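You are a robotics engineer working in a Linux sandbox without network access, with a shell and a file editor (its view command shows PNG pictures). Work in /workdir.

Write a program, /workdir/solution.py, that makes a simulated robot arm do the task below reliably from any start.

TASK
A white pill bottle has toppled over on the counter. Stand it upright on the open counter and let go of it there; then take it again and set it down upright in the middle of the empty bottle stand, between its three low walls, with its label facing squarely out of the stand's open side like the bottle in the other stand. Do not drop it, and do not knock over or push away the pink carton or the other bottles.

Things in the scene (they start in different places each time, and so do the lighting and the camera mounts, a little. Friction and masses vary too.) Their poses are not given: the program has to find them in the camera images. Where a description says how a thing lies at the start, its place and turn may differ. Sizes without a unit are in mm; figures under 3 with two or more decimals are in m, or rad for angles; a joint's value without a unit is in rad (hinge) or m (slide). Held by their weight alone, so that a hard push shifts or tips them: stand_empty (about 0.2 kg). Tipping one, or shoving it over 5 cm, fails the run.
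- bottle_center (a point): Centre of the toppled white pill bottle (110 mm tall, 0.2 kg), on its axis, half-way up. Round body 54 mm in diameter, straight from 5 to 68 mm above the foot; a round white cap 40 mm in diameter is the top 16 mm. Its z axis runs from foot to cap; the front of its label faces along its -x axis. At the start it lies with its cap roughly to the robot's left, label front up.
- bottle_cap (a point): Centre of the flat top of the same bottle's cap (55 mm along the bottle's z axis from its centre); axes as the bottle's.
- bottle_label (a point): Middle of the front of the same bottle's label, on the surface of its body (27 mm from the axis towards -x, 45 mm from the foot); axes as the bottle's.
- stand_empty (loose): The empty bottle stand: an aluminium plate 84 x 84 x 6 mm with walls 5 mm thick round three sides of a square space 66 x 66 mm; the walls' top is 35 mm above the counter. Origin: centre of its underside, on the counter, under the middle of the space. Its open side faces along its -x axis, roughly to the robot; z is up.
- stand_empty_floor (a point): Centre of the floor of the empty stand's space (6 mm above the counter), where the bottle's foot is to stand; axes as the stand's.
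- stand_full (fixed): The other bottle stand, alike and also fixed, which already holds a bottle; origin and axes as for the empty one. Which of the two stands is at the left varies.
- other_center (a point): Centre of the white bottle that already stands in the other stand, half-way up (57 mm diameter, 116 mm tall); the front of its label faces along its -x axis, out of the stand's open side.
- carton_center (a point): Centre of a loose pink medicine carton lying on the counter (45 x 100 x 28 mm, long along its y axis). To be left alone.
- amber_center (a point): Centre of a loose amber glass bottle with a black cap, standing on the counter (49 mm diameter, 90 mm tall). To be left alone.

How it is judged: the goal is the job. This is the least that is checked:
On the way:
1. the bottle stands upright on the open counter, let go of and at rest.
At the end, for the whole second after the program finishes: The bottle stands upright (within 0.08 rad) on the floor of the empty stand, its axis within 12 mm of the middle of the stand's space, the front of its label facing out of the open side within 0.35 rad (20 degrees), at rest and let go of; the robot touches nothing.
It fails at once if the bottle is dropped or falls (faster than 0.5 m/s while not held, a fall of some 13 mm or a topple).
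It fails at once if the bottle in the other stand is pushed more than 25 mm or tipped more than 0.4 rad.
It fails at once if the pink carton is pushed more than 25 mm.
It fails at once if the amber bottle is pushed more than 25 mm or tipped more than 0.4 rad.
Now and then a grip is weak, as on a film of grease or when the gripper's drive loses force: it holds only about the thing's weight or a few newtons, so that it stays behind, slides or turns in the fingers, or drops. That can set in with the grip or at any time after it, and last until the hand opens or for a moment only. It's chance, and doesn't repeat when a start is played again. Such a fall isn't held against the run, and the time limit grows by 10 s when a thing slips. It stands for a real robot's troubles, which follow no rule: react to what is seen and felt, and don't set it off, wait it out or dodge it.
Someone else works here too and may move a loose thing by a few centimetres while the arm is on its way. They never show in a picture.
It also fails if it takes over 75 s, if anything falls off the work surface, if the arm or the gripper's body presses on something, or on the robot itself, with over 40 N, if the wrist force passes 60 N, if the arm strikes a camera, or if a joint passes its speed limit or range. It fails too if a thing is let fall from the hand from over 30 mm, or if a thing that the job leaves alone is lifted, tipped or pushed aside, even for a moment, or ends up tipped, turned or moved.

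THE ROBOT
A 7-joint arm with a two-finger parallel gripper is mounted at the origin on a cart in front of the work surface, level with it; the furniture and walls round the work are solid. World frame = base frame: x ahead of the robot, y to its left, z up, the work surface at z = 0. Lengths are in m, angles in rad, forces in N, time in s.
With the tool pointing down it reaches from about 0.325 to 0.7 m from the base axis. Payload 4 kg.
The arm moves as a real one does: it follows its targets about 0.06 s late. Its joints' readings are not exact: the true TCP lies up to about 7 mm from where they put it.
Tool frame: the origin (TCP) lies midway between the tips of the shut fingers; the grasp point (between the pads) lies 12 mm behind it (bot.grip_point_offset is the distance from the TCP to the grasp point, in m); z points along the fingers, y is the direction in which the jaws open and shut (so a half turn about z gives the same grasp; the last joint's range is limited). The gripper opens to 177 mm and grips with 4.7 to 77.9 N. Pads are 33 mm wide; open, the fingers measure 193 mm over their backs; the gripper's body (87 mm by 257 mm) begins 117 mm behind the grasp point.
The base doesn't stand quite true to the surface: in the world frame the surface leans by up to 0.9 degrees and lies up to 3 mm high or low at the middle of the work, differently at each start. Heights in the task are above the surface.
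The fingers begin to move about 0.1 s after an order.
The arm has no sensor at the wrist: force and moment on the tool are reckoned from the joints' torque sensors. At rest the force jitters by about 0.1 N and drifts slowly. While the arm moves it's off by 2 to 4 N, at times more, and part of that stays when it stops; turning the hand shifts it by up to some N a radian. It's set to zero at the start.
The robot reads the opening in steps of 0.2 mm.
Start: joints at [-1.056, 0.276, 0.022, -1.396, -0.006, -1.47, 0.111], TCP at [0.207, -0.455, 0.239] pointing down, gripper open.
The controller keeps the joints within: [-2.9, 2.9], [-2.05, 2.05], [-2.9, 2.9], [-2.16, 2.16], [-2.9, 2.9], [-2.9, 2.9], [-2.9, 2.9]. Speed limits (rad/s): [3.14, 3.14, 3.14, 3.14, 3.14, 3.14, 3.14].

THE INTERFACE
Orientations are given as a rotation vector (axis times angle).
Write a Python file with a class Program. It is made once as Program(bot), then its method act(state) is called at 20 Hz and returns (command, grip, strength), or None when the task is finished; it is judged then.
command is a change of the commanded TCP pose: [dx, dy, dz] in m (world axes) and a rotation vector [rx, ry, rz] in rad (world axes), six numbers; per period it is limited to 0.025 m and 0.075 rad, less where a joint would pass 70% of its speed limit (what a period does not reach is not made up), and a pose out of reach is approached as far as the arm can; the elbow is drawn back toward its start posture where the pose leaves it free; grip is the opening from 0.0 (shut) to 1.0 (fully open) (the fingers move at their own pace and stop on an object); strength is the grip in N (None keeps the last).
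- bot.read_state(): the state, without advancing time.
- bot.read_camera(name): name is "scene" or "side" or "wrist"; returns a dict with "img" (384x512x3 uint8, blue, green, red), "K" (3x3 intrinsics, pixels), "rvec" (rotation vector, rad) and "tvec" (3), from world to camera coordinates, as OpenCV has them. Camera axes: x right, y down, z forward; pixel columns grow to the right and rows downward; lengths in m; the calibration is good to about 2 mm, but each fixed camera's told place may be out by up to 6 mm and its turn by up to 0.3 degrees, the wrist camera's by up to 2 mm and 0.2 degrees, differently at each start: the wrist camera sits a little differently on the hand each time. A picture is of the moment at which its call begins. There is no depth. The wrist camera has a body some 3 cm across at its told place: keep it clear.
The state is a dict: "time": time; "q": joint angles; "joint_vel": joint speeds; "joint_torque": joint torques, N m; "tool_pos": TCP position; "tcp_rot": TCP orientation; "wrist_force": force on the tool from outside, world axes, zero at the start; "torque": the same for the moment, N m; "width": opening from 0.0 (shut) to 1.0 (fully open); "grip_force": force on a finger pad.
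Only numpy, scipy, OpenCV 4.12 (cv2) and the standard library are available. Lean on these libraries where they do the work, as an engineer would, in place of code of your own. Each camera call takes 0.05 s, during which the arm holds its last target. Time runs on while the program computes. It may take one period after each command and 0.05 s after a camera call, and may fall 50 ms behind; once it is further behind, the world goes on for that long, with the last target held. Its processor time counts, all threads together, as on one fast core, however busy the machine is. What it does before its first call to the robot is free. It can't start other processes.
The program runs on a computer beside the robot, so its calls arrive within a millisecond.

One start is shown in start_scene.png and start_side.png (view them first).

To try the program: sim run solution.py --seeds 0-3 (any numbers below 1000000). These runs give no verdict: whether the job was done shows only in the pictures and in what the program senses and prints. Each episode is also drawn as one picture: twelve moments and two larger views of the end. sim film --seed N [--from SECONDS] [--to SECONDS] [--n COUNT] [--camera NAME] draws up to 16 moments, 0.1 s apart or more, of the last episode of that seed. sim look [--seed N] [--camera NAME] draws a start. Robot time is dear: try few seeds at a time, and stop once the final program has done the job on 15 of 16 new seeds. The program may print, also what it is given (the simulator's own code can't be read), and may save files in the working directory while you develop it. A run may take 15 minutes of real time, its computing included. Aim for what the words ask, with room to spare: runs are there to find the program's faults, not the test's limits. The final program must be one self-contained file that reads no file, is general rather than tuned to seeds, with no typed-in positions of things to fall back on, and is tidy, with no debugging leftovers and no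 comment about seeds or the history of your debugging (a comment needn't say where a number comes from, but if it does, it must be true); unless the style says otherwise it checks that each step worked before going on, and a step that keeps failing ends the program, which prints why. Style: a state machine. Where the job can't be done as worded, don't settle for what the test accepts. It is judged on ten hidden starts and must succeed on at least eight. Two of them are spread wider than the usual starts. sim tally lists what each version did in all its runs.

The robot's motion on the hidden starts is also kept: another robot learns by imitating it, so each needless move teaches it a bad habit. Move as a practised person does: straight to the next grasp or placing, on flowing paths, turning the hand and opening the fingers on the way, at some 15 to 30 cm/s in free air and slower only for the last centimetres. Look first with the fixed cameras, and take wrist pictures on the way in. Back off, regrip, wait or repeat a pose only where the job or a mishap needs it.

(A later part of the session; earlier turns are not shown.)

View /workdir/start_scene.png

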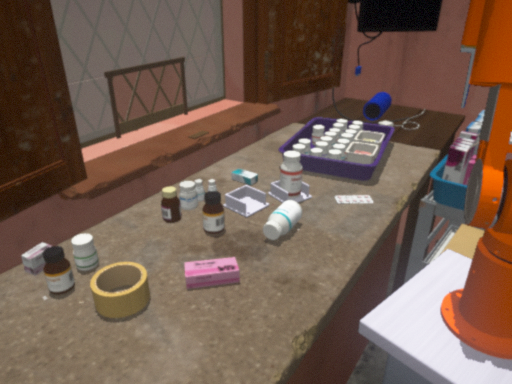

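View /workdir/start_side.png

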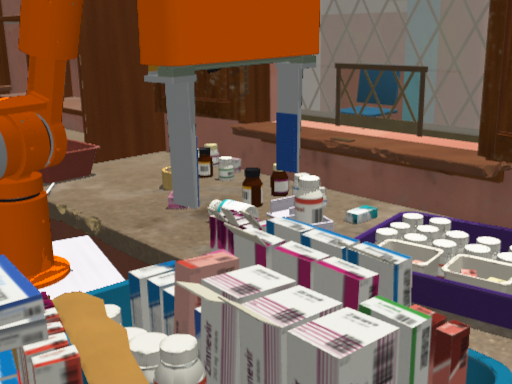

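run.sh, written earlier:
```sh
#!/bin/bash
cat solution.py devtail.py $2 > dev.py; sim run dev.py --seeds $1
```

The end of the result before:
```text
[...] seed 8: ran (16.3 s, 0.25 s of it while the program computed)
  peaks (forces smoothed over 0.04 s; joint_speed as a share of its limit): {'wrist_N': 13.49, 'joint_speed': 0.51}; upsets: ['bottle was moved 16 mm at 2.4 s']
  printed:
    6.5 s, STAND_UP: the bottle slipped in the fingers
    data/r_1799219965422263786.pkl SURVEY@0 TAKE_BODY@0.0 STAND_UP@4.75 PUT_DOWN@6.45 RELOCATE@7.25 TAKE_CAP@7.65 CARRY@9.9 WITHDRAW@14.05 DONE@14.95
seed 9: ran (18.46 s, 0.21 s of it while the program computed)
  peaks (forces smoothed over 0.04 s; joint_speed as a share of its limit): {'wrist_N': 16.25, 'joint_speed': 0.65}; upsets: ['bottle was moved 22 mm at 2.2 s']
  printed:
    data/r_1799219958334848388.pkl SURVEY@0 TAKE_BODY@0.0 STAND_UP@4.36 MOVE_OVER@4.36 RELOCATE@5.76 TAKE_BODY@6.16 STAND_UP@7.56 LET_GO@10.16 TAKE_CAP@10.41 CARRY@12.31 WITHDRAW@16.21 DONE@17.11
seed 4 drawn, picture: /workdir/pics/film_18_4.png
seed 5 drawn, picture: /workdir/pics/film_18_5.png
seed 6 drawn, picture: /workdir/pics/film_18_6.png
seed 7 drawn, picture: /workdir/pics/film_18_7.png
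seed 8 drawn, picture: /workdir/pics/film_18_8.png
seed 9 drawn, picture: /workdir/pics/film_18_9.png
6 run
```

```bash
cd /workdir; python3 an.py l 925254 9.2 15.2 | awk 'NR%4==0' | cut -c1-100; echo; python3 an.py p 958334; cp m.png m9.png;  python3 an.py l 958334 4.3 10 | awk 'NR%5==0' | cut -c1-100; echo; python3 an.py p 965422; cp m.png m8.png; python3 an.py p 925254
```

```text
9.40 CARRY     [370.   32.2 105.6  78.5   0. ] err [-1.  -0.8 -6. ] F [ 2.  -3.4 -2.6] j [ 1.1 -0.  
9.65 CARRY     [370.   32.2 123.9  78.5   0. ] err [ -1.3  -0.9 -11.6] F [ 2.3 -2.4 -3.7] j [ 0.3  0
9.85 CARRY     [370.   32.2 143.9  78.5   0. ] err [ -0.5  -0.6 -10.6] F [ 0.7 -4.5 -2. ] j [-1.3 -0
10.10 CARRY     [370.   32.2 163.9  78.5   0. ] err [ -1.8  -0.8 -10.5] F [ 1.4 -3.7 -4.3] j [ 0.   
10.35 CARRY     [370.   32.2 183.9  78.5   0. ] err [ -0.1  -0.2 -10.7] F [ 0.5 -3.3 -3.8] j [-1.2  
10.55 CARRY     [370.   32.2 203.9  78.5   0. ] err [ -0.3  -0.4 -10.3] F [ 1.6 -5.1 -3.6] j [-0.1 -
10.80 CARRY     [370.3  31.4 223.3  78.    0. ] err [-1.2  0.4 -9.8] F [ 0.7 -2.8 -1.4] j [-0.4  0.4
11.05 CARRY     [375.3  17.6 232.8  69.9   0. ] err [-3.8 10.2 -3. ] F [ 1.6 -1.6 -2.5] j [0.8 2.6 0
11.25 CARRY     [384.8  -8.4 233.3  54.8   0.1] err [-6.1 14.5  1.1] F [ 1.2 -3.4 -1.9] j [0.2 0.2 0
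11.50 CARRY     [394.7 -35.3 233.1  39.4   0.2] err [-6.7 15.1  1. ] F [-1.1 -2.7 -3.9] j [-2.4  0.2
11.75 CARRY     [404.6 -62.  232.8  23.9   0.2] err [-8.7 10.6  1.3] F [-4.5 -3.7 -3.9] j [-4.3 -0. 
11.95 CARRY     [414.5 -88.7 232.5   8.4   0.3] err [-6.  14.3  1.2] F [-1.1 -1.8 -3.2] j [-1.4  1.3
12.20 CARRY     [ 424.  -115.3  232.5   -7.     0.3] err [-4.6 15.   1. ] F [ 0.3 -0.2 -0.6] j [0.7 
12.45 CARRY     [ 433.5 -140.9  233.4  -22.     0.4] err [-7.2 12.6  0.4] F [ 0.1 -1.2 -4.8] j [ 0.9
12.65 CARRY     [ 447.6 -156.   235.1  -29.5    0.4] err [-9.5  5.3  0.4] F [ 0.6 -1.5 -3.5] j [0.9 
12.90 CARRY     [ 466.6 -161.8  235.4  -29.9    0.4] err [-10.7   2.6   0.5] F [ 1.1 -1.7 -3.8] j [ 
13.15 CARRY     [ 485.8 -167.2  235.5  -29.8    0.4] err [-11.3   2.9  -0.3] F [-3.2 -1.3 -3.5] j [-
13.35 CARRY     [ 504.4 -172.3  235.1  -29.9    0.4] err [-9.   3.  -0.1] F [-0.7 -2.1 -2.5] j [ 0.4
13.60 CARRY     [ 513.4 -174.8  224.6  -29.9    0.4] err [-2.7  0.6  6.6] F [ 2.4 -0.6 -1.4] j [1.7 
13.80 CARRY     [ 513.8 -174.9  205.   -29.9    0.4] err [ 1.5 -0.7 10.9] F [ 2.  -0.5 -2.8] j [ 2.4
14.00 CARRY     [ 513.8 -174.9  185.   -29.9    0.4] err [-1.1 -0.1  9.8] F [ 1.2 -0.4 -0.2] j [0.1 
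14.20 CARRY     [ 513.8 -174.8  165.   -29.9    0.4] err [-0.7 -0.2  9.5] F [ 1.  -2.2 -1.9] j [ 0. 
14.40 CARRY     [ 513.8 -174.8  145.   -29.9    0.4] err [-0.6 -0.3  9.4] F [ 0.  -2.3 -1.7] j [-0.7
14.60 CARRY     [ 513.8 -174.8  125.2  -29.9    0.4] err [-0.6 -0.3  9.2] F [ 0.9 -0.8 -3.4] j [ 0.5
14.80 CARRY     [ 513.8 -174.8  110.9  -30.     0.4] err [-0.7 -0.3  5.2] F [-0.3 -1.3 -2. ] j [-0.2
15.00 CARRY     [ 513.8 -174.8  104.1  -30.     0.4] err [-0.5 -0.3  2.5] F [-0.9 -2.1 -1.9] j [-1.5
15.20 WITHDRAW  [ 513.8 -174.8  101.4  -30.     0.4] err [ 0.1 -0.8  0. ] F [-1.9 -1.1  4.7] j [-1.3

0.00 SURVEY    [438.4  20.8  27. ] 111.0 0.99 0.00 0.73  | [ 514.  -178.2   -0.1] 15.9 0.55 0.00 0.89
2.41 TAKE_BODY [429.8  12.8  27.7] 111.2 0.98 0.00 1.00  | [ 526.9 -174.3   -0. ] 15.8 0.96 0.00 0.41
2.76 TAKE_BODY [429.3  12.8  27.4] 111.1 0.97 0.00 1.00  | [ 526.9 -174.3   -0. ] 15.8 0.00 0.00 0.00
3.11 TAKE_BODY [429.3  11.5  26.9] 110.9 0.94 0.00 1.00  | [ 526.9 -174.3   -0. ] 15.8 0.00 0.00 0.00
3.46 TAKE_BODY [429.1  11.   26.7] 110.9 0.93 0.00 0.92  | [ 526.9 -174.3   -0. ] 15.8 0.00 0.00 0.00
4.36 TAKE_BODY [428.6  11.3  26.8] 111.0 0.95 0.00 0.43  | [ 526.9 -174.3   -0. ] 15.8 0.00 0.00 0.00
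4.81 MOVE_OVER [431.4  14.3  42. ] 106.4 0.96 0.00 0.42 slip 0.9 | [ 526.9 -174.3   -0. ] 15.8 0.00 0.00 0.00
6.01 RELOCATE  [441.3  67.8  26.7] 89.5 0.86 0.00 0.73  | [ 526.9 -174.3   -0. ] 15.8 0.00 0.00 0.00
6.16 RELOCATE  [441.3  67.9  26.8] 89.5 0.89 0.00 0.73  | [ 526.9 -174.3   -0. ] 15.8 0.00 0.00 0.00
7.56 TAKE_BODY [442.7  68.6  24.4] 89.5 0.99 0.00 0.58  | [ 526.9 -174.3   -0. ] 15.8 0.00 0.00 0.00
7.96 STAND_UP  [441.4  69.   30.4] 89.6 1.00 0.00 0.55 slip 0.7 | [ 526.9 -174.3   -0. ] 15.8 0.00 0.00 0.00
8.61 STAND_UP  [433.9  31.3  34.9] 89.7 1.00 0.00 0.55 slip 0.9 | [ 526.9 -174.3   -0. ] 15.8 0.00 0.00 0.00
9.26 STAND_UP  [424.2   6.3  21.1] 105.6 0.98 0.00 0.55 slip 0.8 | [ 526.9 -174.3   -0. ] 15.8 0.00 0.00 0.00
9.66 STAND_UP  [418.5  -8.6   7. ] 104.0 0.95 0.00 0.55 slip 0.8 | [ 526.9 -174.3   -0. ] 15.8 0.00 0.00 0.00
10.41 LET_GO    [422.5  -0.3  -1.5] 102.7 1.00 0.00 0.87  | [ 526.9 -174.3   -0. ] 15.8 0.00 0.00 0.00
11.26 TAKE_CAP  [423.5   1.3  -2.2] 102.7 0.76 0.00 1.00  | [ 526.9 -174.3   -0. ] 15.8 0.00 0.00 0.00
12.31 TAKE_CAP  [423.    2.3  -1.8] 102.7 0.95 0.00 0.60  | [ 526.9 -174.3   -0. ] 15.8 0.00 0.00 0.00
12.66 CARRY     [422.3   3.2   2.5] 102.8 0.95 0.00 0.60 slip 1.2 | [ 526.9 -174.3   -0. ] 15.8 0.00 0.00 0.00
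13.01 CARRY     [423.7   3.3  32.8] 102.8 0.97 0.00 0.60 slip 0.5 | [ 526.9 -174.3   -0. ] 15.8 0.00 0.00 0.00
13.36 CARRY     [428.3 -19.5  50.3] 92.1 0.95 0.00 0.62 slip 0.2 | [ 524.4 -179.    -0. ] 14.4 0.87 0.00 0.28
13.71 CARRY     [436.5 -73.4  50.5] 68.9 0.97 0.00 0.62 slip 1.0 | [ 524.3 -179.2   -0.8] 14.9 0.98 0.00 1.00
14.06 CARRY     [ 442.7 -127.4   50.4] 45.7 0.82 0.00 0.60 slip 0.6 | [ 523.6 -179.3   -0.8] 14.7 0.97 0.00 1.00
14.41 CARRY     [ 446.5 -181.4   49.9] 22.8 0.69 0.00 0.60 slip 1.5 | [ 523.  -179.1   -0.3] 14.7 0.91 0.00 1.00
14.76 CARRY     [ 465.8 -194.4   49.2] 14.4 0.67 0.00 0.46 slip 0.4 | [ 523.1 -177.9   -0.3] 14.9 1.00 0.00 0.91
15.11 CARRY     [ 494.9 -187.1   48.2] 14.6 0.00 0.00 0.26 slip 0.0 | [ 522.9 -177.9   -0.2] 14.9 0.98 0.00 0.79
17.11 WITHDRAW  [ 523.4 -178.9    3.9] 14.9 0.47 0.00 0.50  | [ 522.9 -177.9   -0.2] 14.9 0.73 0.00 0.71
4.56 MOVE_OVER [411.7  58.6  35.2 110.6   0. ] err [-1.1 -0.5 -5.7] F [-3.2  0.4 -2.9] j [ 0.5 -0.7 
4.81 MOVE_OVER [422.6  82.4  47.5 102.6   0. ] err [ -7.1 -18.6  -4.2] F [-3.2  0.6 -5.9] j [ 1.   0
5.11 MOVE_OVER [437.8 115.3  44.   91.6   0. ] err [ -4.2 -11.1   2.9] F [-3.5  1.8 -5.4] j [-0.2  2
5.36 MOVE_OVER [440.  120.   35.4  90.    0. ] err [-0.3  1.   3.2] F [-2.1  0.8 -5.1] j [2.  0.2 0.
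5.61 MOVE_OVER [440.  120.   27.9  90.    0. ] err [1.1 0.2 3.6] F [-4.7  2.8 -3.7] j [-1.9  1.8  1.
5.86 RELOCATE  [440.  120.   27.4  90.    0. ] err [ 0.4 -0.3 -0. ] F [-3.6  1.6 10.6] j [ 0.6  1.1 
6.16 TAKE_BODY [440.  120.   27.4  90.   -0.1] err [-1.5 -1.  -0.9] F [-3.5  1.6 -2.5] j [  0.1   0.
6.46 TAKE_BODY [440.3 119.9  27.7  89.9  -6.3] err [-0.1 -5.7 -0.6] F [-1.9 -0.  -3.2] j [ 1.5 -1.9 
6.71 TAKE_BODY [441.  119.8  28.5  89.7 -21.1] err [-0.2  2.5 -1.5] F [-5.9  2.1 -3.6] j [-2.9  1.2 
6.96 TAKE_BODY [441.6 119.6  29.1  89.5 -33.3] err [-0.6  3.2 -2.6] F [-3.6  0.9 -2.1] j [-0.7 -0.1 
7.21 TAKE_BODY [441.7 119.6  29.2  89.5 -35. ] err [-0.7  1.9 -2. ] F [-3.3  0.8 -4.1] j [ 0.4 -0.  
7.46 TAKE_BODY [441.7 119.6  29.2  89.5 -35. ] err [ 0.1 -0.4 -0.3] F [-3.3  1.6 -3.6] j [-0.5  0.8 
7.76 STAND_UP  [441.7 119.4  32.7  89.5 -34.8] err [-0.2 -0.3 -3.7] F [-2.4  1.7 -4.5] j [ 1.   0.5 
8.06 STAND_UP  [439.9 109.2  48.3  89.5 -27.5] err [ 2.   4.8 -6.3] F [ 0.8  1.4 -7.6] j [ 4.1 -0.3 
8.31 STAND_UP  [436.5  88.7  60.7  89.5 -12.6] err [ 1.1  7.1 -4.5] F [-3.9  0.  -5.3] j [-1.4 -2.5 
8.56 STAND_UP  [432.9  68.   68.2  89.5   2.4] err [ 0.7  6.5 -2.4] F [-3.3  2.9 -5.5] j [ 0.4  1.7 
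8.86 STAND_UP  [429.4  47.2  71.8  89.5  17.5] err [-0.5  6.2 -1.7] F [-2.6  0.4 -6. ] j [ 1.8 -1.7 
9.11 STAND_UP  [425.9  26.5  71.5  89.5  32.5] err [-0.8  4.2  0.4] F [-2.8 -0.4 -2.2] j [ 0.2 -0.8 
9.41 STAND_UP  [422.4   6.   65.5  89.5  47.4] err [0.2 6.6 3.3] F [-1.8  4.8 -2. ] j [1.4 3.3 0.7] 
9.66 STAND_UP  [420.6  -4.7  58.1  89.5  55.1] err [-3.1 -6.4 -0.6] F [-3.1 -0.1 -3.2] j [-0.6 -3.  
9.96 STAND_UP  [420.5  -5.   50.6  89.5  55.3] err [-1.3 -1.8  3.4] F [-2.9  0.4 -4.6] j [ 1.3  1.2 

0.00 SURVEY    [536.1 -47.9  27. ] 122.1 0.97 0.00 0.75  | [ 592.7 -149.2   -0.1] -4.3 0.63 0.00 0.80
2.60 TAKE_BODY [542.3 -24.8  27.3] 122.3 0.99 0.00 0.96  | [ 587.2 -134.7   -0.6] -3.9 0.97 0.00 0.57
2.95 TAKE_BODY [541.9 -24.5  27.6] 122.1 0.98 0.00 0.97  | [ 587.2 -134.7   -0.6] -3.9 1.00 0.00 0.26
3.30 TAKE_BODY [541.4 -24.1  27. ] 122.0 1.00 0.00 0.98  | [ 587.2 -134.7   -0.6] -3.9 1.00 0.00 0.25
3.65 TAKE_BODY [540.8 -24.6  26.4] 121.9 1.00 0.00 1.00  | [ 587.2 -134.7   -0.6] -3.9 0.00 0.00 0.02
4.00 TAKE_BODY [540.8 -25.3  25.6] 121.9 0.96 0.00 0.90  | [ 587.2 -134.7   -0.6] -3.9 0.00 0.00 0.00
4.75 TAKE_BODY [538.2 -26.4  25.9] 121.2 0.98 0.00 0.48  | [ 587.2 -134.7   -0.6] -3.9 0.00 0.00 0.00
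5.15 STAND_UP  [537.3 -22.2  31.6] 121.8 0.97 0.00 0.46 slip 1.4 | [ 587.2 -134.7   -0.6] -3.9 0.00 0.00 0.00
5.80 STAND_UP  [499.8 -13.6  35.6] 124.5 0.97 0.00 0.47 slip 1.6 | [ 587.2 -134.7   -0.6] -3.9 0.00 0.00 0.00
6.45 STAND_UP  [449.9  10.8  15.8] 144.7 0.97 0.00 0.44 slip 7.7 | [ 587.2 -134.7   -0.6] -3.9 0.00 0.00 0.00
6.55 PUT_DOWN  [442.9  12.7  11.4] 144.7 0.96 0.00 0.41 slip 2.0 | [ 587.2 -134.7   -0.6] -3.9 0.00 0.00 0.00
6.90 PUT_DOWN  [443.   23.1  14.5] 144.7 0.96 0.00 0.40 slip 3.8 | [ 587.2 -134.7   -0.6] -3.9 0.00 0.00 0.00
7.50 RELOCATE  [430.5  34.9  -3.3] 143.8 0.98 0.00 0.72  | [ 587.2 -134.7   -0.6] -3.9 0.00 0.00 0.00
7.65 RELOCATE  [430.4  34.9  -3.2] 143.8 0.96 0.00 0.72  | [ 587.2 -134.7   -0.6] -3.9 0.00 0.00 0.00
8.50 TAKE_CAP  [431.3  34.5  -2.7] 143.8 0.95 0.00 0.79  | [ 587.2 -134.7   -0.6] -3.9 0.00 0.00 0.00
9.90 TAKE_CAP  [431.3  34.1  -1.9] 143.8 0.89 0.00 0.56  | [ 587.2 -134.7   -0.6] -3.9 0.00 0.00 0.00
10.25 CARRY     [430.2  34.2   2.1] 143.6 0.95 0.00 0.58 slip 0.7 | [ 587.2 -134.7   -0.6] -3.9 0.00 0.00 0.00
10.60 CARRY     [439.3  20.3  16.8] 131.2 0.95 0.00 0.58 slip 0.8 | [ 587.2 -134.7   -0.6] -3.9 0.00 0.00 0.00
10.95 CARRY     [451.  -6.  17.] 107.9 0.95 0.00 0.56 slip 0.4 | [ 587.2 -134.7   -0.6] -3.9 1.00 0.00 0.07
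11.30 CARRY     [463.  -31.7  17. ] 84.7 0.97 0.00 0.58 slip 0.6 | [ 586.2 -139.5   -2.6] -4.2 0.96 0.00 0.67
11.65 CARRY     [475.  -56.6  16.8] 61.6 0.97 0.00 0.58 slip 0.4 | [ 585.5 -139.2   -3.5] -4.2 0.96 0.00 1.00
12.00 CARRY     [486.3 -83.7  16.1] 38.5 0.95 0.00 0.56 slip 0.3 | [ 584.9 -137.9   -3.3] -4.2 0.98 0.00 1.00
12.35 CARRY     [ 497.3 -110.5   15. ] 15.3 0.92 0.00 0.56 slip 0.6 | [ 584.6 -136.5   -1.9] -4.2 0.99 0.00 1.00
12.70 CARRY     [ 511.1 -132.5   14.5] -3.0 0.92 0.00 0.56 slip 0.9 | [ 584.8 -135.8   -1.2] -3.9 0.89 0.00 1.00
13.05 CARRY     [ 540.9 -133.5   14.3] -4.1 1.00 0.00 0.26 slip 3.7 | [ 585.1 -135.3   -0.4] -3.8 0.97 0.00 0.83
14.95 WITHDRAW  [ 586.1 -136.5    2.9] -3.8 0.47 0.00 0.56  | [ 585.1 -135.3   -0.4] -3.8 0.91 0.01 0.72
0.00 SURVEY    [441.4  15.1  27. ] 78.6 0.99 0.00 0.76  |
1.75 TAKE_BODY [441.4  15.1  27. ] 78.6 0.95 0.00 0.20  |
2.10 TAKE_BODY [441.4  15.1  27. ] 78.6 1.00 0.00 0.31  | [ 515.6 -174.6   -7.3] -15.3 0.96 0.00 1.00
2.45 TAKE_BODY [440.9  19.8  25. ] 78.5 0.98 0.00 0.76  | [ 515.1 -174.2   -9.2] -15.3 0.94 0.00 0.70
2.80 TAKE_BODY [439.9  20.4  23.8] 78.5 0.99 0.00 1.00  | [ 515.1 -174.2   -9.2] -15.3 0.00 0.00 0.01
3.15 TAKE_BODY [438.9  20.1  22.5] 78.4 0.98 0.00 1.00  | [ 515.1 -174.2   -9.2] -15.3 0.00 0.00 0.07
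3.50 TAKE_BODY [438.4  19.3  21.6] 78.5 1.00 0.00 1.00  | [ 515.1 -174.2   -9.2] -15.3 0.00 0.00 0.03
3.85 TAKE_BODY [438.4  19.   21.6] 78.5 1.00 0.00 1.00  | [ 515.1 -174.2   -9.2] -15.3 0.00 0.00 0.00
4.65 TAKE_BODY [437.6  19.5  21.9] 78.2 1.00 0.00 0.55  | [ 515.1 -174.2   -9.2] -15.3 0.00 0.00 0.00
5.05 STAND_UP  [438.1  21.8  27.4] 78.4 1.00 0.00 0.54 slip 1.0 | [ 515.1 -174.2   -9.2] -15.3 0.00 0.00 0.00
5.70 STAND_UP  [410.6  15.   32. ] 78.3 1.00 0.00 0.54 slip 0.8 | [ 515.1 -174.2   -9.2] -15.3 0.00 0.00 0.00
6.35 STAND_UP  [384.6  19.1  19.3] 93.2 1.00 0.00 0.55 slip 0.3 | [ 515.1 -174.2   -9.2] -15.3 0.00 0.00 0.00
6.75 STAND_UP  [366.9  21.1   4.2] 91.5 0.98 0.00 0.55 slip 0.4 | [ 515.1 -174.2   -9.2] -15.3 0.00 0.00 0.00
7.45 LET_GO    [368.8  31.3  -3.6] 92.7 0.97 0.00 0.82  | [ 515.1 -174.2   -9.2] -15.3 0.00 0.00 0.00
8.30 TAKE_CAP  [370.   32.2  -5.1] 92.7 1.00 0.00 1.00  | [ 515.1 -174.2   -9.2] -15.3 0.00 0.00 0.00
9.15 TAKE_CAP  [370.2  34.   -2.7] 92.7 1.00 0.00 0.56  | [ 515.1 -174.2   -9.2] -15.3 0.00 0.00 0.00
9.50 CARRY     [369.3  32.6   2.2] 92.8 1.00 0.00 0.58 slip 2.1 | [ 515.1 -174.2   -9.2] -15.3 0.00 0.00 0.00
9.85 CARRY     [370.6  33.5  32.1] 92.8 1.00 0.00 0.58 slip 2.9 | [ 515.1 -174.2   -9.2] -15.3 0.00 0.00 0.00
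10.20 CARRY     [370.3  33.6  62.3] 92.8 0.97 0.00 0.58 slip 3.0 | [ 515.1 -174.2   -9.2] -15.3 0.00 0.00 0.00
10.55 CARRY     [370.9  33.7  92.3] 92.8 0.97 0.00 0.58 slip 3.1 | [ 515.1 -174.2   -9.2] -15.3 0.90 0.00 0.26
10.90 CARRY     [371.1  32.8 121.7] 92.3 1.00 0.00 0.58 slip 3.6 | [ 517.7 -177.4   -9.3] -14.9 0.85 0.00 0.42
11.25 CARRY     [380.6   7.8 133.1] 77.3 0.97 0.00 0.58 slip 2.9 | [ 518.1 -177.9  -10.7] -15.5 0.94 0.00 1.00
11.60 CARRY     [396.1 -33.6 132.9] 54.0 1.00 0.00 0.58 slip 3.4 | [ 517.4 -177.6  -10.6] -15.3 0.93 0.00 1.00
11.95 CARRY     [411.3 -74.4 132.5] 30.8 0.89 0.00 0.58 slip 2.8 | [ 516.5 -176.9   -9.1] -15.3 0.95 0.00 1.00
12.30 CARRY     [ 427.  -115.5  132.4] 7.6 0.97 0.00 0.58 slip 3.2 | [ 516.  -176.4   -7. ] -15.3 0.97 0.00 1.00
12.65 CARRY     [ 440.3 -152.7  134.3] -13.0 0.66 0.00 0.58 slip 2.8 | [ 515.5 -176.6   -6.6] -15.2 0.98 0.00 1.00
13.00 CARRY     [ 467.9 -164.   134.1] -15.7 0.77 0.00 0.45 slip 0.9 | [ 515.5 -176.5   -6.4] -15.3 0.99 0.00 0.91
13.35 CARRY     [ 497.6 -171.2  133.7] -15.6 0.94 0.00 0.26 slip 0.7 | [ 515.4 -176.4   -6.1] -15.4 1.00 0.00 0.75
16.10 WITHDRAW  [ 516.2 -177.8    0.1] -15.6 0.44 0.00 0.57  | [ 515.4 -176.4   -6.1] -15.4 0.61 0.00 0.62
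```

View /workdir/m8.png

```bash
cd /workdir; cat > reach.py <<'E'
_P2=Program
import inspect as _i
class Program(_P2):
    def take_body(s):
        az=-.12;P=lambda r,z:np.array([r*np.cos(az),r*np.sin(az),z,az+np.radians(103),-.45])
        r=[Waypoint(P(.44,.18),FAST),Waypoint(P(.44,.05),BRISK),Waypoint(P(.33,.05),.04)];m=Move(s.arm,lambda:r);k=0
        while m.under_way():
            yield;k+=1
            if m.leg>=2 and k%4==0:
                st=s.bot.read_state();a=s.arm
                print(np.hypot(*a.target[:2]).round(3),reachable(a.target[None])[0],((a.frame[:3,3]-a.target[:3])*1e3).round(1),Rotation.from_matrix(a.frame[:3,:3]@hand_axes(a.target).T).as_rotvec().round(3),st['q'].round(2))
        return State.DONE
E
./run.sh 4 reach.py; python3 an.py l 965422 5.8 7.7 | cut -c1-170
```

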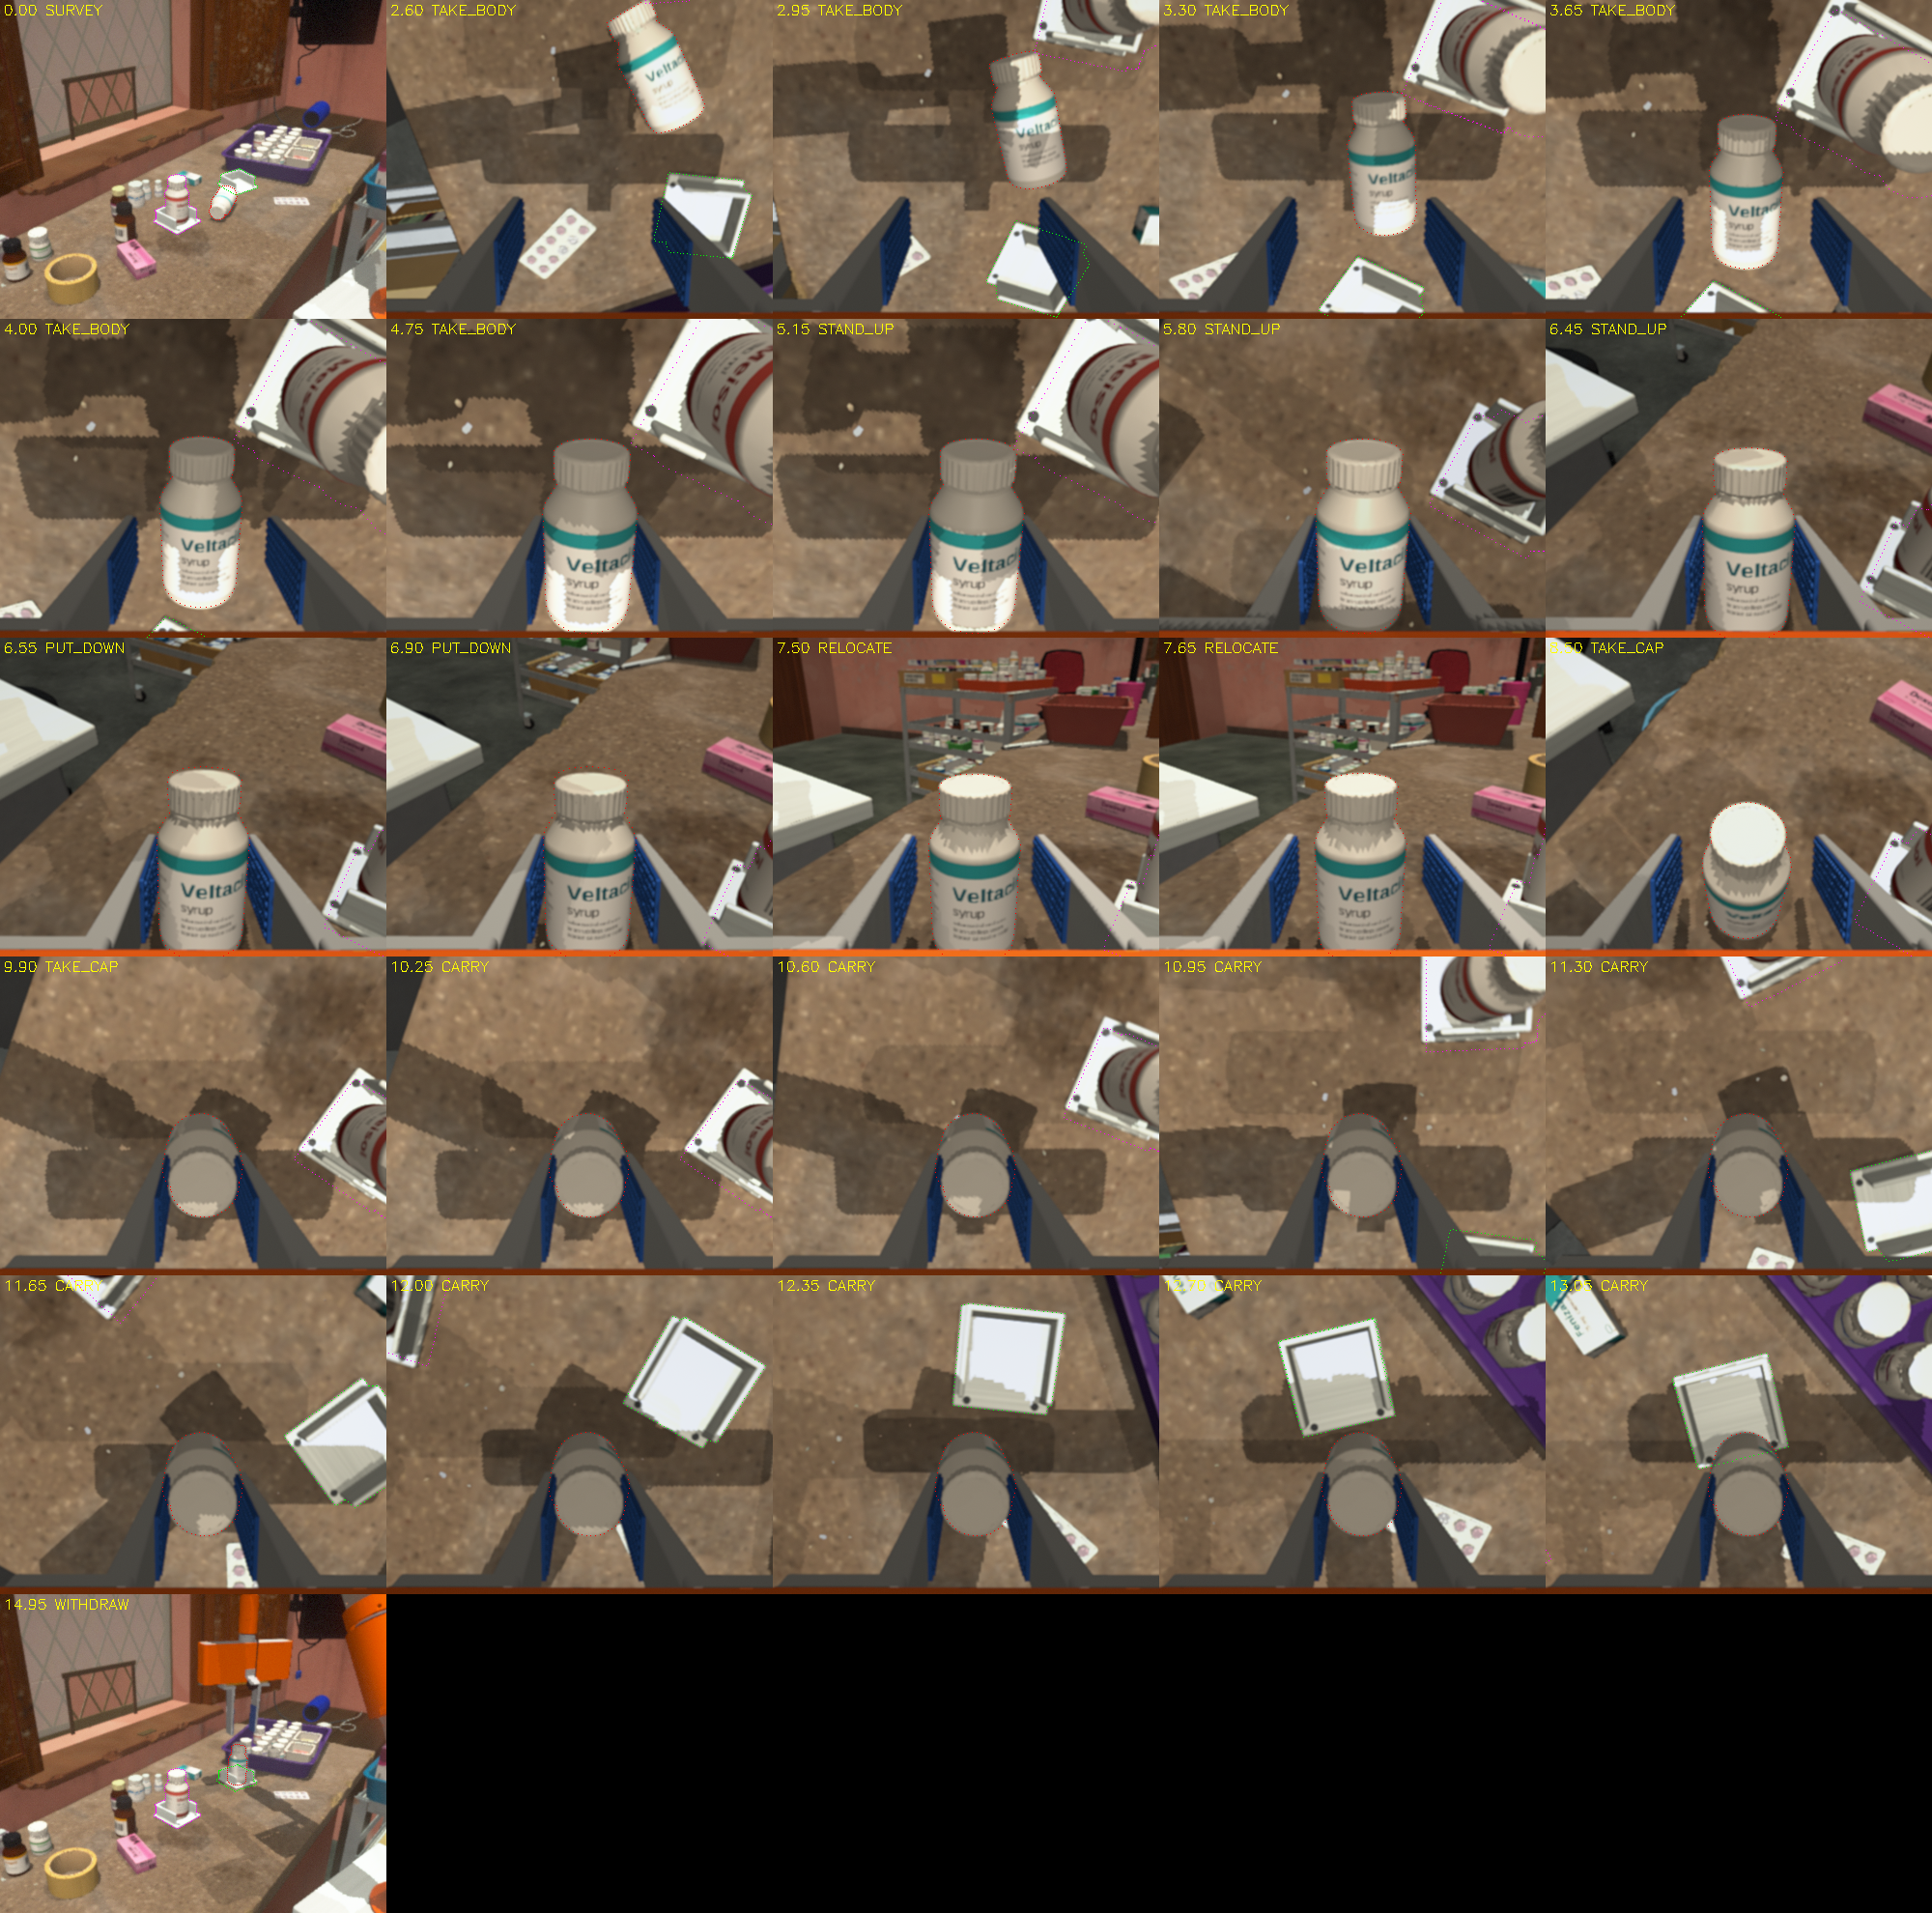

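```text
seed 4: ran (7.38 s, 0.18 s of it while the program computed)
  peaks (forces smoothed over 0.04 s; joint_speed as a share of its limit): {'wrist_N': 2.89, 'joint_speed': 0.25}
  printed:
    0.439 True [-0.1  2.1  7.4] [0.008 0.001 0.009] [ 0.07  0.28  0.35 -2.09 -0.62 -1.02 -0.88]
    0.434 True [ 0.9 -0.4  0.8] [0.007 0.    0.003] [ 0.11  0.31  0.29 -2.11 -0.64 -0.97 -0.85]
    0.426 False [ 1.4 -0.8 -1.4] [0.005 0.001 0.003] [ 0.16  0.31  0.24 -2.13 -0.63 -0.95 -0.84]
    0.418 False [ 1.4 -0.7 -1. ] [ 0.006 -0.     0.002] [ 0.22  0.3   0.19 -2.14 -0.61 -0.94 -0.85]
    0.41 False [ 1.4 -0.7 -0.8] [ 0.006 -0.001  0.002] [ 0.29  0.3   0.12 -2.14 -0.59 -0.93 -0.86]
    0.402 False [ 1.5 -0.6 -0.5] [ 0.006 -0.001  0.002] [ 0.37  0.3   0.03 -2.15 -0.56 -0.91 -0.88]
    0.394 False [ 2.2 -0.3  0.7] [ 0.007 -0.005  0.002] [ 0.46  0.3  -0.06 -2.15 -0.53 -0.89 -0.89]
    0.386 False [2.7 1.  0.9] [ 0.009 -0.009 -0.002] [ 0.55  0.31 -0.15 -2.15 -0.5  -0.88 -0.91]
    0.378 False [2.8 1.5 0.8] [ 0.009 -0.009 -0.001] [ 0.65  0.32 -0.25 -2.16 -0.46 -0.86 -0.93]
    0.37 False [2.9 1.5 0.7] [ 0.009 -0.009 -0.001] [ 0.75  0.33 -0.35 -2.16 -0.42 -0.85 -0.96]
    0.362 False [2.9 1.6 0.6] [ 0.01  -0.008 -0.   ] [ 0.85  0.35 -0.45 -2.16 -0.37 -0.83 -0.99]
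    0.354 False [2.8 1.6 0.4] [ 0.01  -0.008 -0.   ] [ 0.95  0.38 -0.55 -2.16 -0.32 -0.81 -1.03]
    0.346 False [2.9 1.6 0.3] [ 0.01  -0.008 -0.   ] [ 1.04  0.41 -0.65 -2.16 -0.25 -0.8  -1.07]
    0.338 False [3.  1.7 0.3] [ 0.01  -0.008 -0.   ] [ 1.13  0.45 -0.75 -2.16 -0.17 -0.78 -1.13]
    0.332 False [2.2 1.8 0.1] [ 0.01  -0.007  0.   ] [ 1.2   0.49 -0.83 -2.16 -0.1  -0.77 -1.19]
    data/r_1799220036729410096.pkl SURVEY@0 TAKE_BODY@0.0 DONE@6.08
seed 4 drawn, picture: /workdir/pics/film_19_4.png
1 run
5.80 STAND_UP  [470.   26.5  68.5 126.3  25.3] err [ 6.6 -6.  -3.6] F [ 4.   8.4 -1.9] j [ 0.4  0.3 -0.3] w 52.3 g 19 cpu 17 q4,7 -1.61 -2.22 v 0.9
5.90 STAND_UP  [466.7  27.2  69.6 126.7  28.3] err [ 5.1 -9.2 -3.8] F [1.4 4.9 0.9] j [-2.4 -2.5  2.3] w 52.3 g 19 cpu 0 q4,7 -1.58 -2.25 v 0.7
5.95 STAND_UP  [463.4  27.8  70.4 127.   31.3] err [ 6.7 -2.7 -2.5] F [5.4 7.4 1.6] j [1.2 0.7 3.3] w 52.3 g 19 cpu 1 q4,7 -1.55 -2.27 v 0.8
6.00 STAND_UP  [460.2  28.5  71.1 127.3  34.3] err [ 7.3  1.5 -1.9] F [ 3.3  6.1 -0.3] j [-0.8 -0.4  1. ] w 52.3 g 19 cpu 0 q4,7 -1.52 -2.30 v 0.9
6.05 STAND_UP  [456.9  29.1  71.5 127.7  37.3] err [ 7.1 -1.1 -2.2] F [ 3.7  4.4 -1.1] j [-0.4 -2.4  0.5] w 52.3 g 19 cpu 0 q4,7 -1.49 -2.32 v 0.9
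6.10 STAND_UP  [453.6  29.8  71.9 128.   40.3] err [ 6.6 -5.1 -2.8] F [ 4.7  2.7 -0.3] j [ 0.7 -4.1  1.3] w 52.3 g 19 cpu 1 q4,7 -1.47 -2.34 v 0.9
6.15 STAND_UP  [450.3  30.4  72.1 128.3  43.3] err [ 6.6 -7.7 -3. ] F [ 4.1  2.2 -2.3] j [ 0.  -4.9 -2. ] w 52.3 g 19 cpu 1 q4,7 -1.44 -2.35 v 0.8
6.20 STAND_UP  [447.1  31.1  72.3 128.7  46.3] err [ 6.6 -7.6 -3.1] F [ 6.2  5.9 -1.1] j [ 2.6 -0.8 -1.4] w 52.3 g 19 cpu 0 q4,7 -1.41 -2.36 v 0.8
6.25 STAND_UP  [443.8  31.7  72.2 129.   49.3] err [ 6.7 -6.8 -2.9] F [5.6 5.6 0.2] j [ 2.1  0.1 -0.1] w 52.3 g 19 cpu 0 q4,7 -1.38 -2.37 v 0.8
6.30 STAND_UP  [440.5  32.4  71.9 129.3  52.3] err [ 6.7 -6.6 -2.6] F [5.7 7.  1.5] j [1.5 1.8 1.8] w 52.3 g 19 cpu 0 q4,7 -1.36 -2.38 v 0.8
6.35 STAND_UP  [437.2  33.   71.3 129.6  55.3] err [ 6.6 -6.5 -2.3] F [ 5.8  5.6 -0.9] j [ 1.9  2.  -0.2] w 52.3 g 19 cpu 0 q4,7 -1.33 -2.39 v 0.8
6.40 STAND_UP  [434.   33.7  70.5 130.   58.2] err [ 6.6 -6.4 -1.9] F [ 5.6  3.4 -0.7] j [ 1.2 -0.2  0.4] w 52.3 g 19 cpu 0 q4,7 -1.31 -2.39 v 0.8
6.45 PUT_DOWN  [434.   33.7  70.5 130.   58.2] err [ 3.3 -5.6 -2.7] F [ 7.4  6.4 -1.9] j [ 2.2  2.2 -1.2] w 52.3 g 19 cpu 14 q4,7 -1.28 -2.40 v 0.7
6.55 PUT_DOWN  [434.   33.7  70.4 130.   58.3] err [-1.7 -5.8 -6. ] F [ 2.8  2.7 -2.9] j [-2.8 -3.  -2.4] w 52.3 g 19 cpu 19 q4,7 -1.26 -2.40 v 0.1
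6.65 PUT_DOWN  [434.   33.7  70.3 130.   58.6] err [-0.5 -2.8 -3.1] F [ 3.8  5.4 -3.3] j [-2.  -0.3 -2.9] w 52.3 g 19 cpu 0 q4,7 -1.26 -2.40 v 0.0
6.70 PUT_DOWN  [434.   33.7  69.9 130.   59.2] err [-0.5 -2.  -1.7] F [ 4.4  5.7 -2.2] j [-1.2  0.1 -1.9] w 52.3 g 19 cpu 0 q4,7 -1.26 -2.40 v 0.1
6.75 PUT_DOWN  [434.   33.7  69.2 130.   60.4] err [-0.2 -1.2  0.3] F [ 5.3  5.  -0.4] j [-0.5 -1.   0.4] w 52.3 g 19 cpu 1 q4,7 -1.25 -2.40 v 0.2
6.80 PUT_DOWN  [434.   33.7  68.1 130.   62.2] err [0.2 0.2 1.9] F [ 5.   5.7 -1.1] j [-0.7  1.2  0.3] w 52.3 g 19 cpu 0 q4,7 -1.24 -2.40 v 0.3
6.85 PUT_DOWN  [434.   33.7  66.8 130.   64.6] err [0.3 0.9 3.1] F [ 5.   5.8 -1.1] j [0.4 1.4 1.3] w 52.3 g 19 cpu 0 q4,7 -1.23 -2.40 v 0.4
6.90 PUT_DOWN  [434.   33.7  65.1 130.   67.3] err [0.3 0.9 3.6] F [ 6.2  6.7 -0.5] j [2.1 1.1 2.1] w 52.3 g 19 cpu 12 q4,7 -1.21 -2.40 v 0.6
7.00 PUT_DOWN  [434.   33.7  63.4 130.   70.2] err [-0.9 -1.8  2.3] F [0.3 4.  1.5] j [-3.8 -1.2  4. ] w 52.1 g 35 cpu 1 q4,7 -1.18 -2.39 v 0.6
7.05 PUT_DOWN  [434.   33.7  61.7 130.   73. ] err [ 0.8 -1.3  4.8] F [5.8 6.8 0.6] j [1.1 1.2 2.3] w 52.1 g 35 cpu 0 q4,7 -1.15 -2.39 v 0.8
7.10 PUT_DOWN  [434.   33.7  60.  130.   75.3] err [ 0.5 -0.5  3.6] F [ 4.3  6.4 -1.1] j [-0.7  0.7 -0. ] w 52.1 g 35 cpu 0 q4,7 -1.12 -2.38 v 0.8
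7.15 PUT_DOWN  [434.   33.7  58.3 130.   77.2] err [-0.  -0.1  3.1] F [5.7 4.  0.6] j [ 0.5 -1.7  1.3] w 52.1 g 35 cpu 0 q4,7 -1.10 -2.37 v 0.7
7.20 PUT_DOWN  [434.   33.7  56.7 130.   78.4] err [-0.5 -0.3  3.6] F [6.  4.1 2.6] j [ 1.  -1.6  3.4] w 52.1 g 35 cpu 0 q4,7 -1.07 -2.36 v 0.6
7.25 RELOCATE  [434.   33.7  56.7 130.   78.4] err [-0.7 -1.1  2.8] F [7.6 2.7 5.1] j [ 2.2 -3.5  5. ] w 52.1 g 35 cpu 0 q4,7 -1.05 -2.35 v 0.5
7.30 RELOCATE  [434.   33.7  56.7 130.   78.4] err [-1.2 -1.   2.2] F [5.6 2.9 6. ] j [ 0.5 -3.6  5.9] w 52.1 g 35 cpu 0 q4,7 -1.04 -2.35 v 0.2
7.35 RELOCATE  [434.   33.7  56.7 130.   78.4] err [-1.4 -0.8  2.1] F [4.2 3.7 7.6] j [-0.7 -1.6  7. ] w 52.1 g 35 cpu 0 q4,7 -1.04 -2.35 v 0.0
7.40 RELOCATE  [434.   33.7  56.7 130.   78.4] err [-0.9 -1.   1.2] F [5.4 4.7 2. ] j [-0.3 -0.6  1.4] w 56.5 g 0 cpu 1 q4,7 -1.03 -2.35 v 0.1
7.45 RELOCATE  [434.   33.7  56.7 130.   78.4] err [-0.8 -1.   1.1] F [5.  2.8 1. ] j [-0.9 -1.3 -0.5] w 64.4 g 0 cpu 0 q4,7 -1.03 -2.35 v 0.0
7.50 RELOCATE  [434.   33.7  56.7 130.   78.4] err [-0.7 -0.9  1. ] F [5.5 4.8 3. ] j [-0.4  1.3 -0.8] w 72.7 g 0 cpu 14 q4,7 -1.03 -2.35 v 0.0
7.60 RELOCATE  [434.   33.7  56.7 130.   78.4] err [-0.5 -0.9  0.7] F [5.1 5.1 2.7] j [-0.8  1.9 -2.8] w 77.3 g 0 cpu 0 q4,7 -1.03 -2.35 v 0.0
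7.65 TAKE_CAP  [434.   33.7  56.8 130.   78.3] err [-0.3 -0.9  0.6] F [5.1 5.8 2.6] j [-0.4  2.6 -2.9] w 77.8 g 0 cpu 16 q4,7 -1.03 -2.35 v 0.0
```

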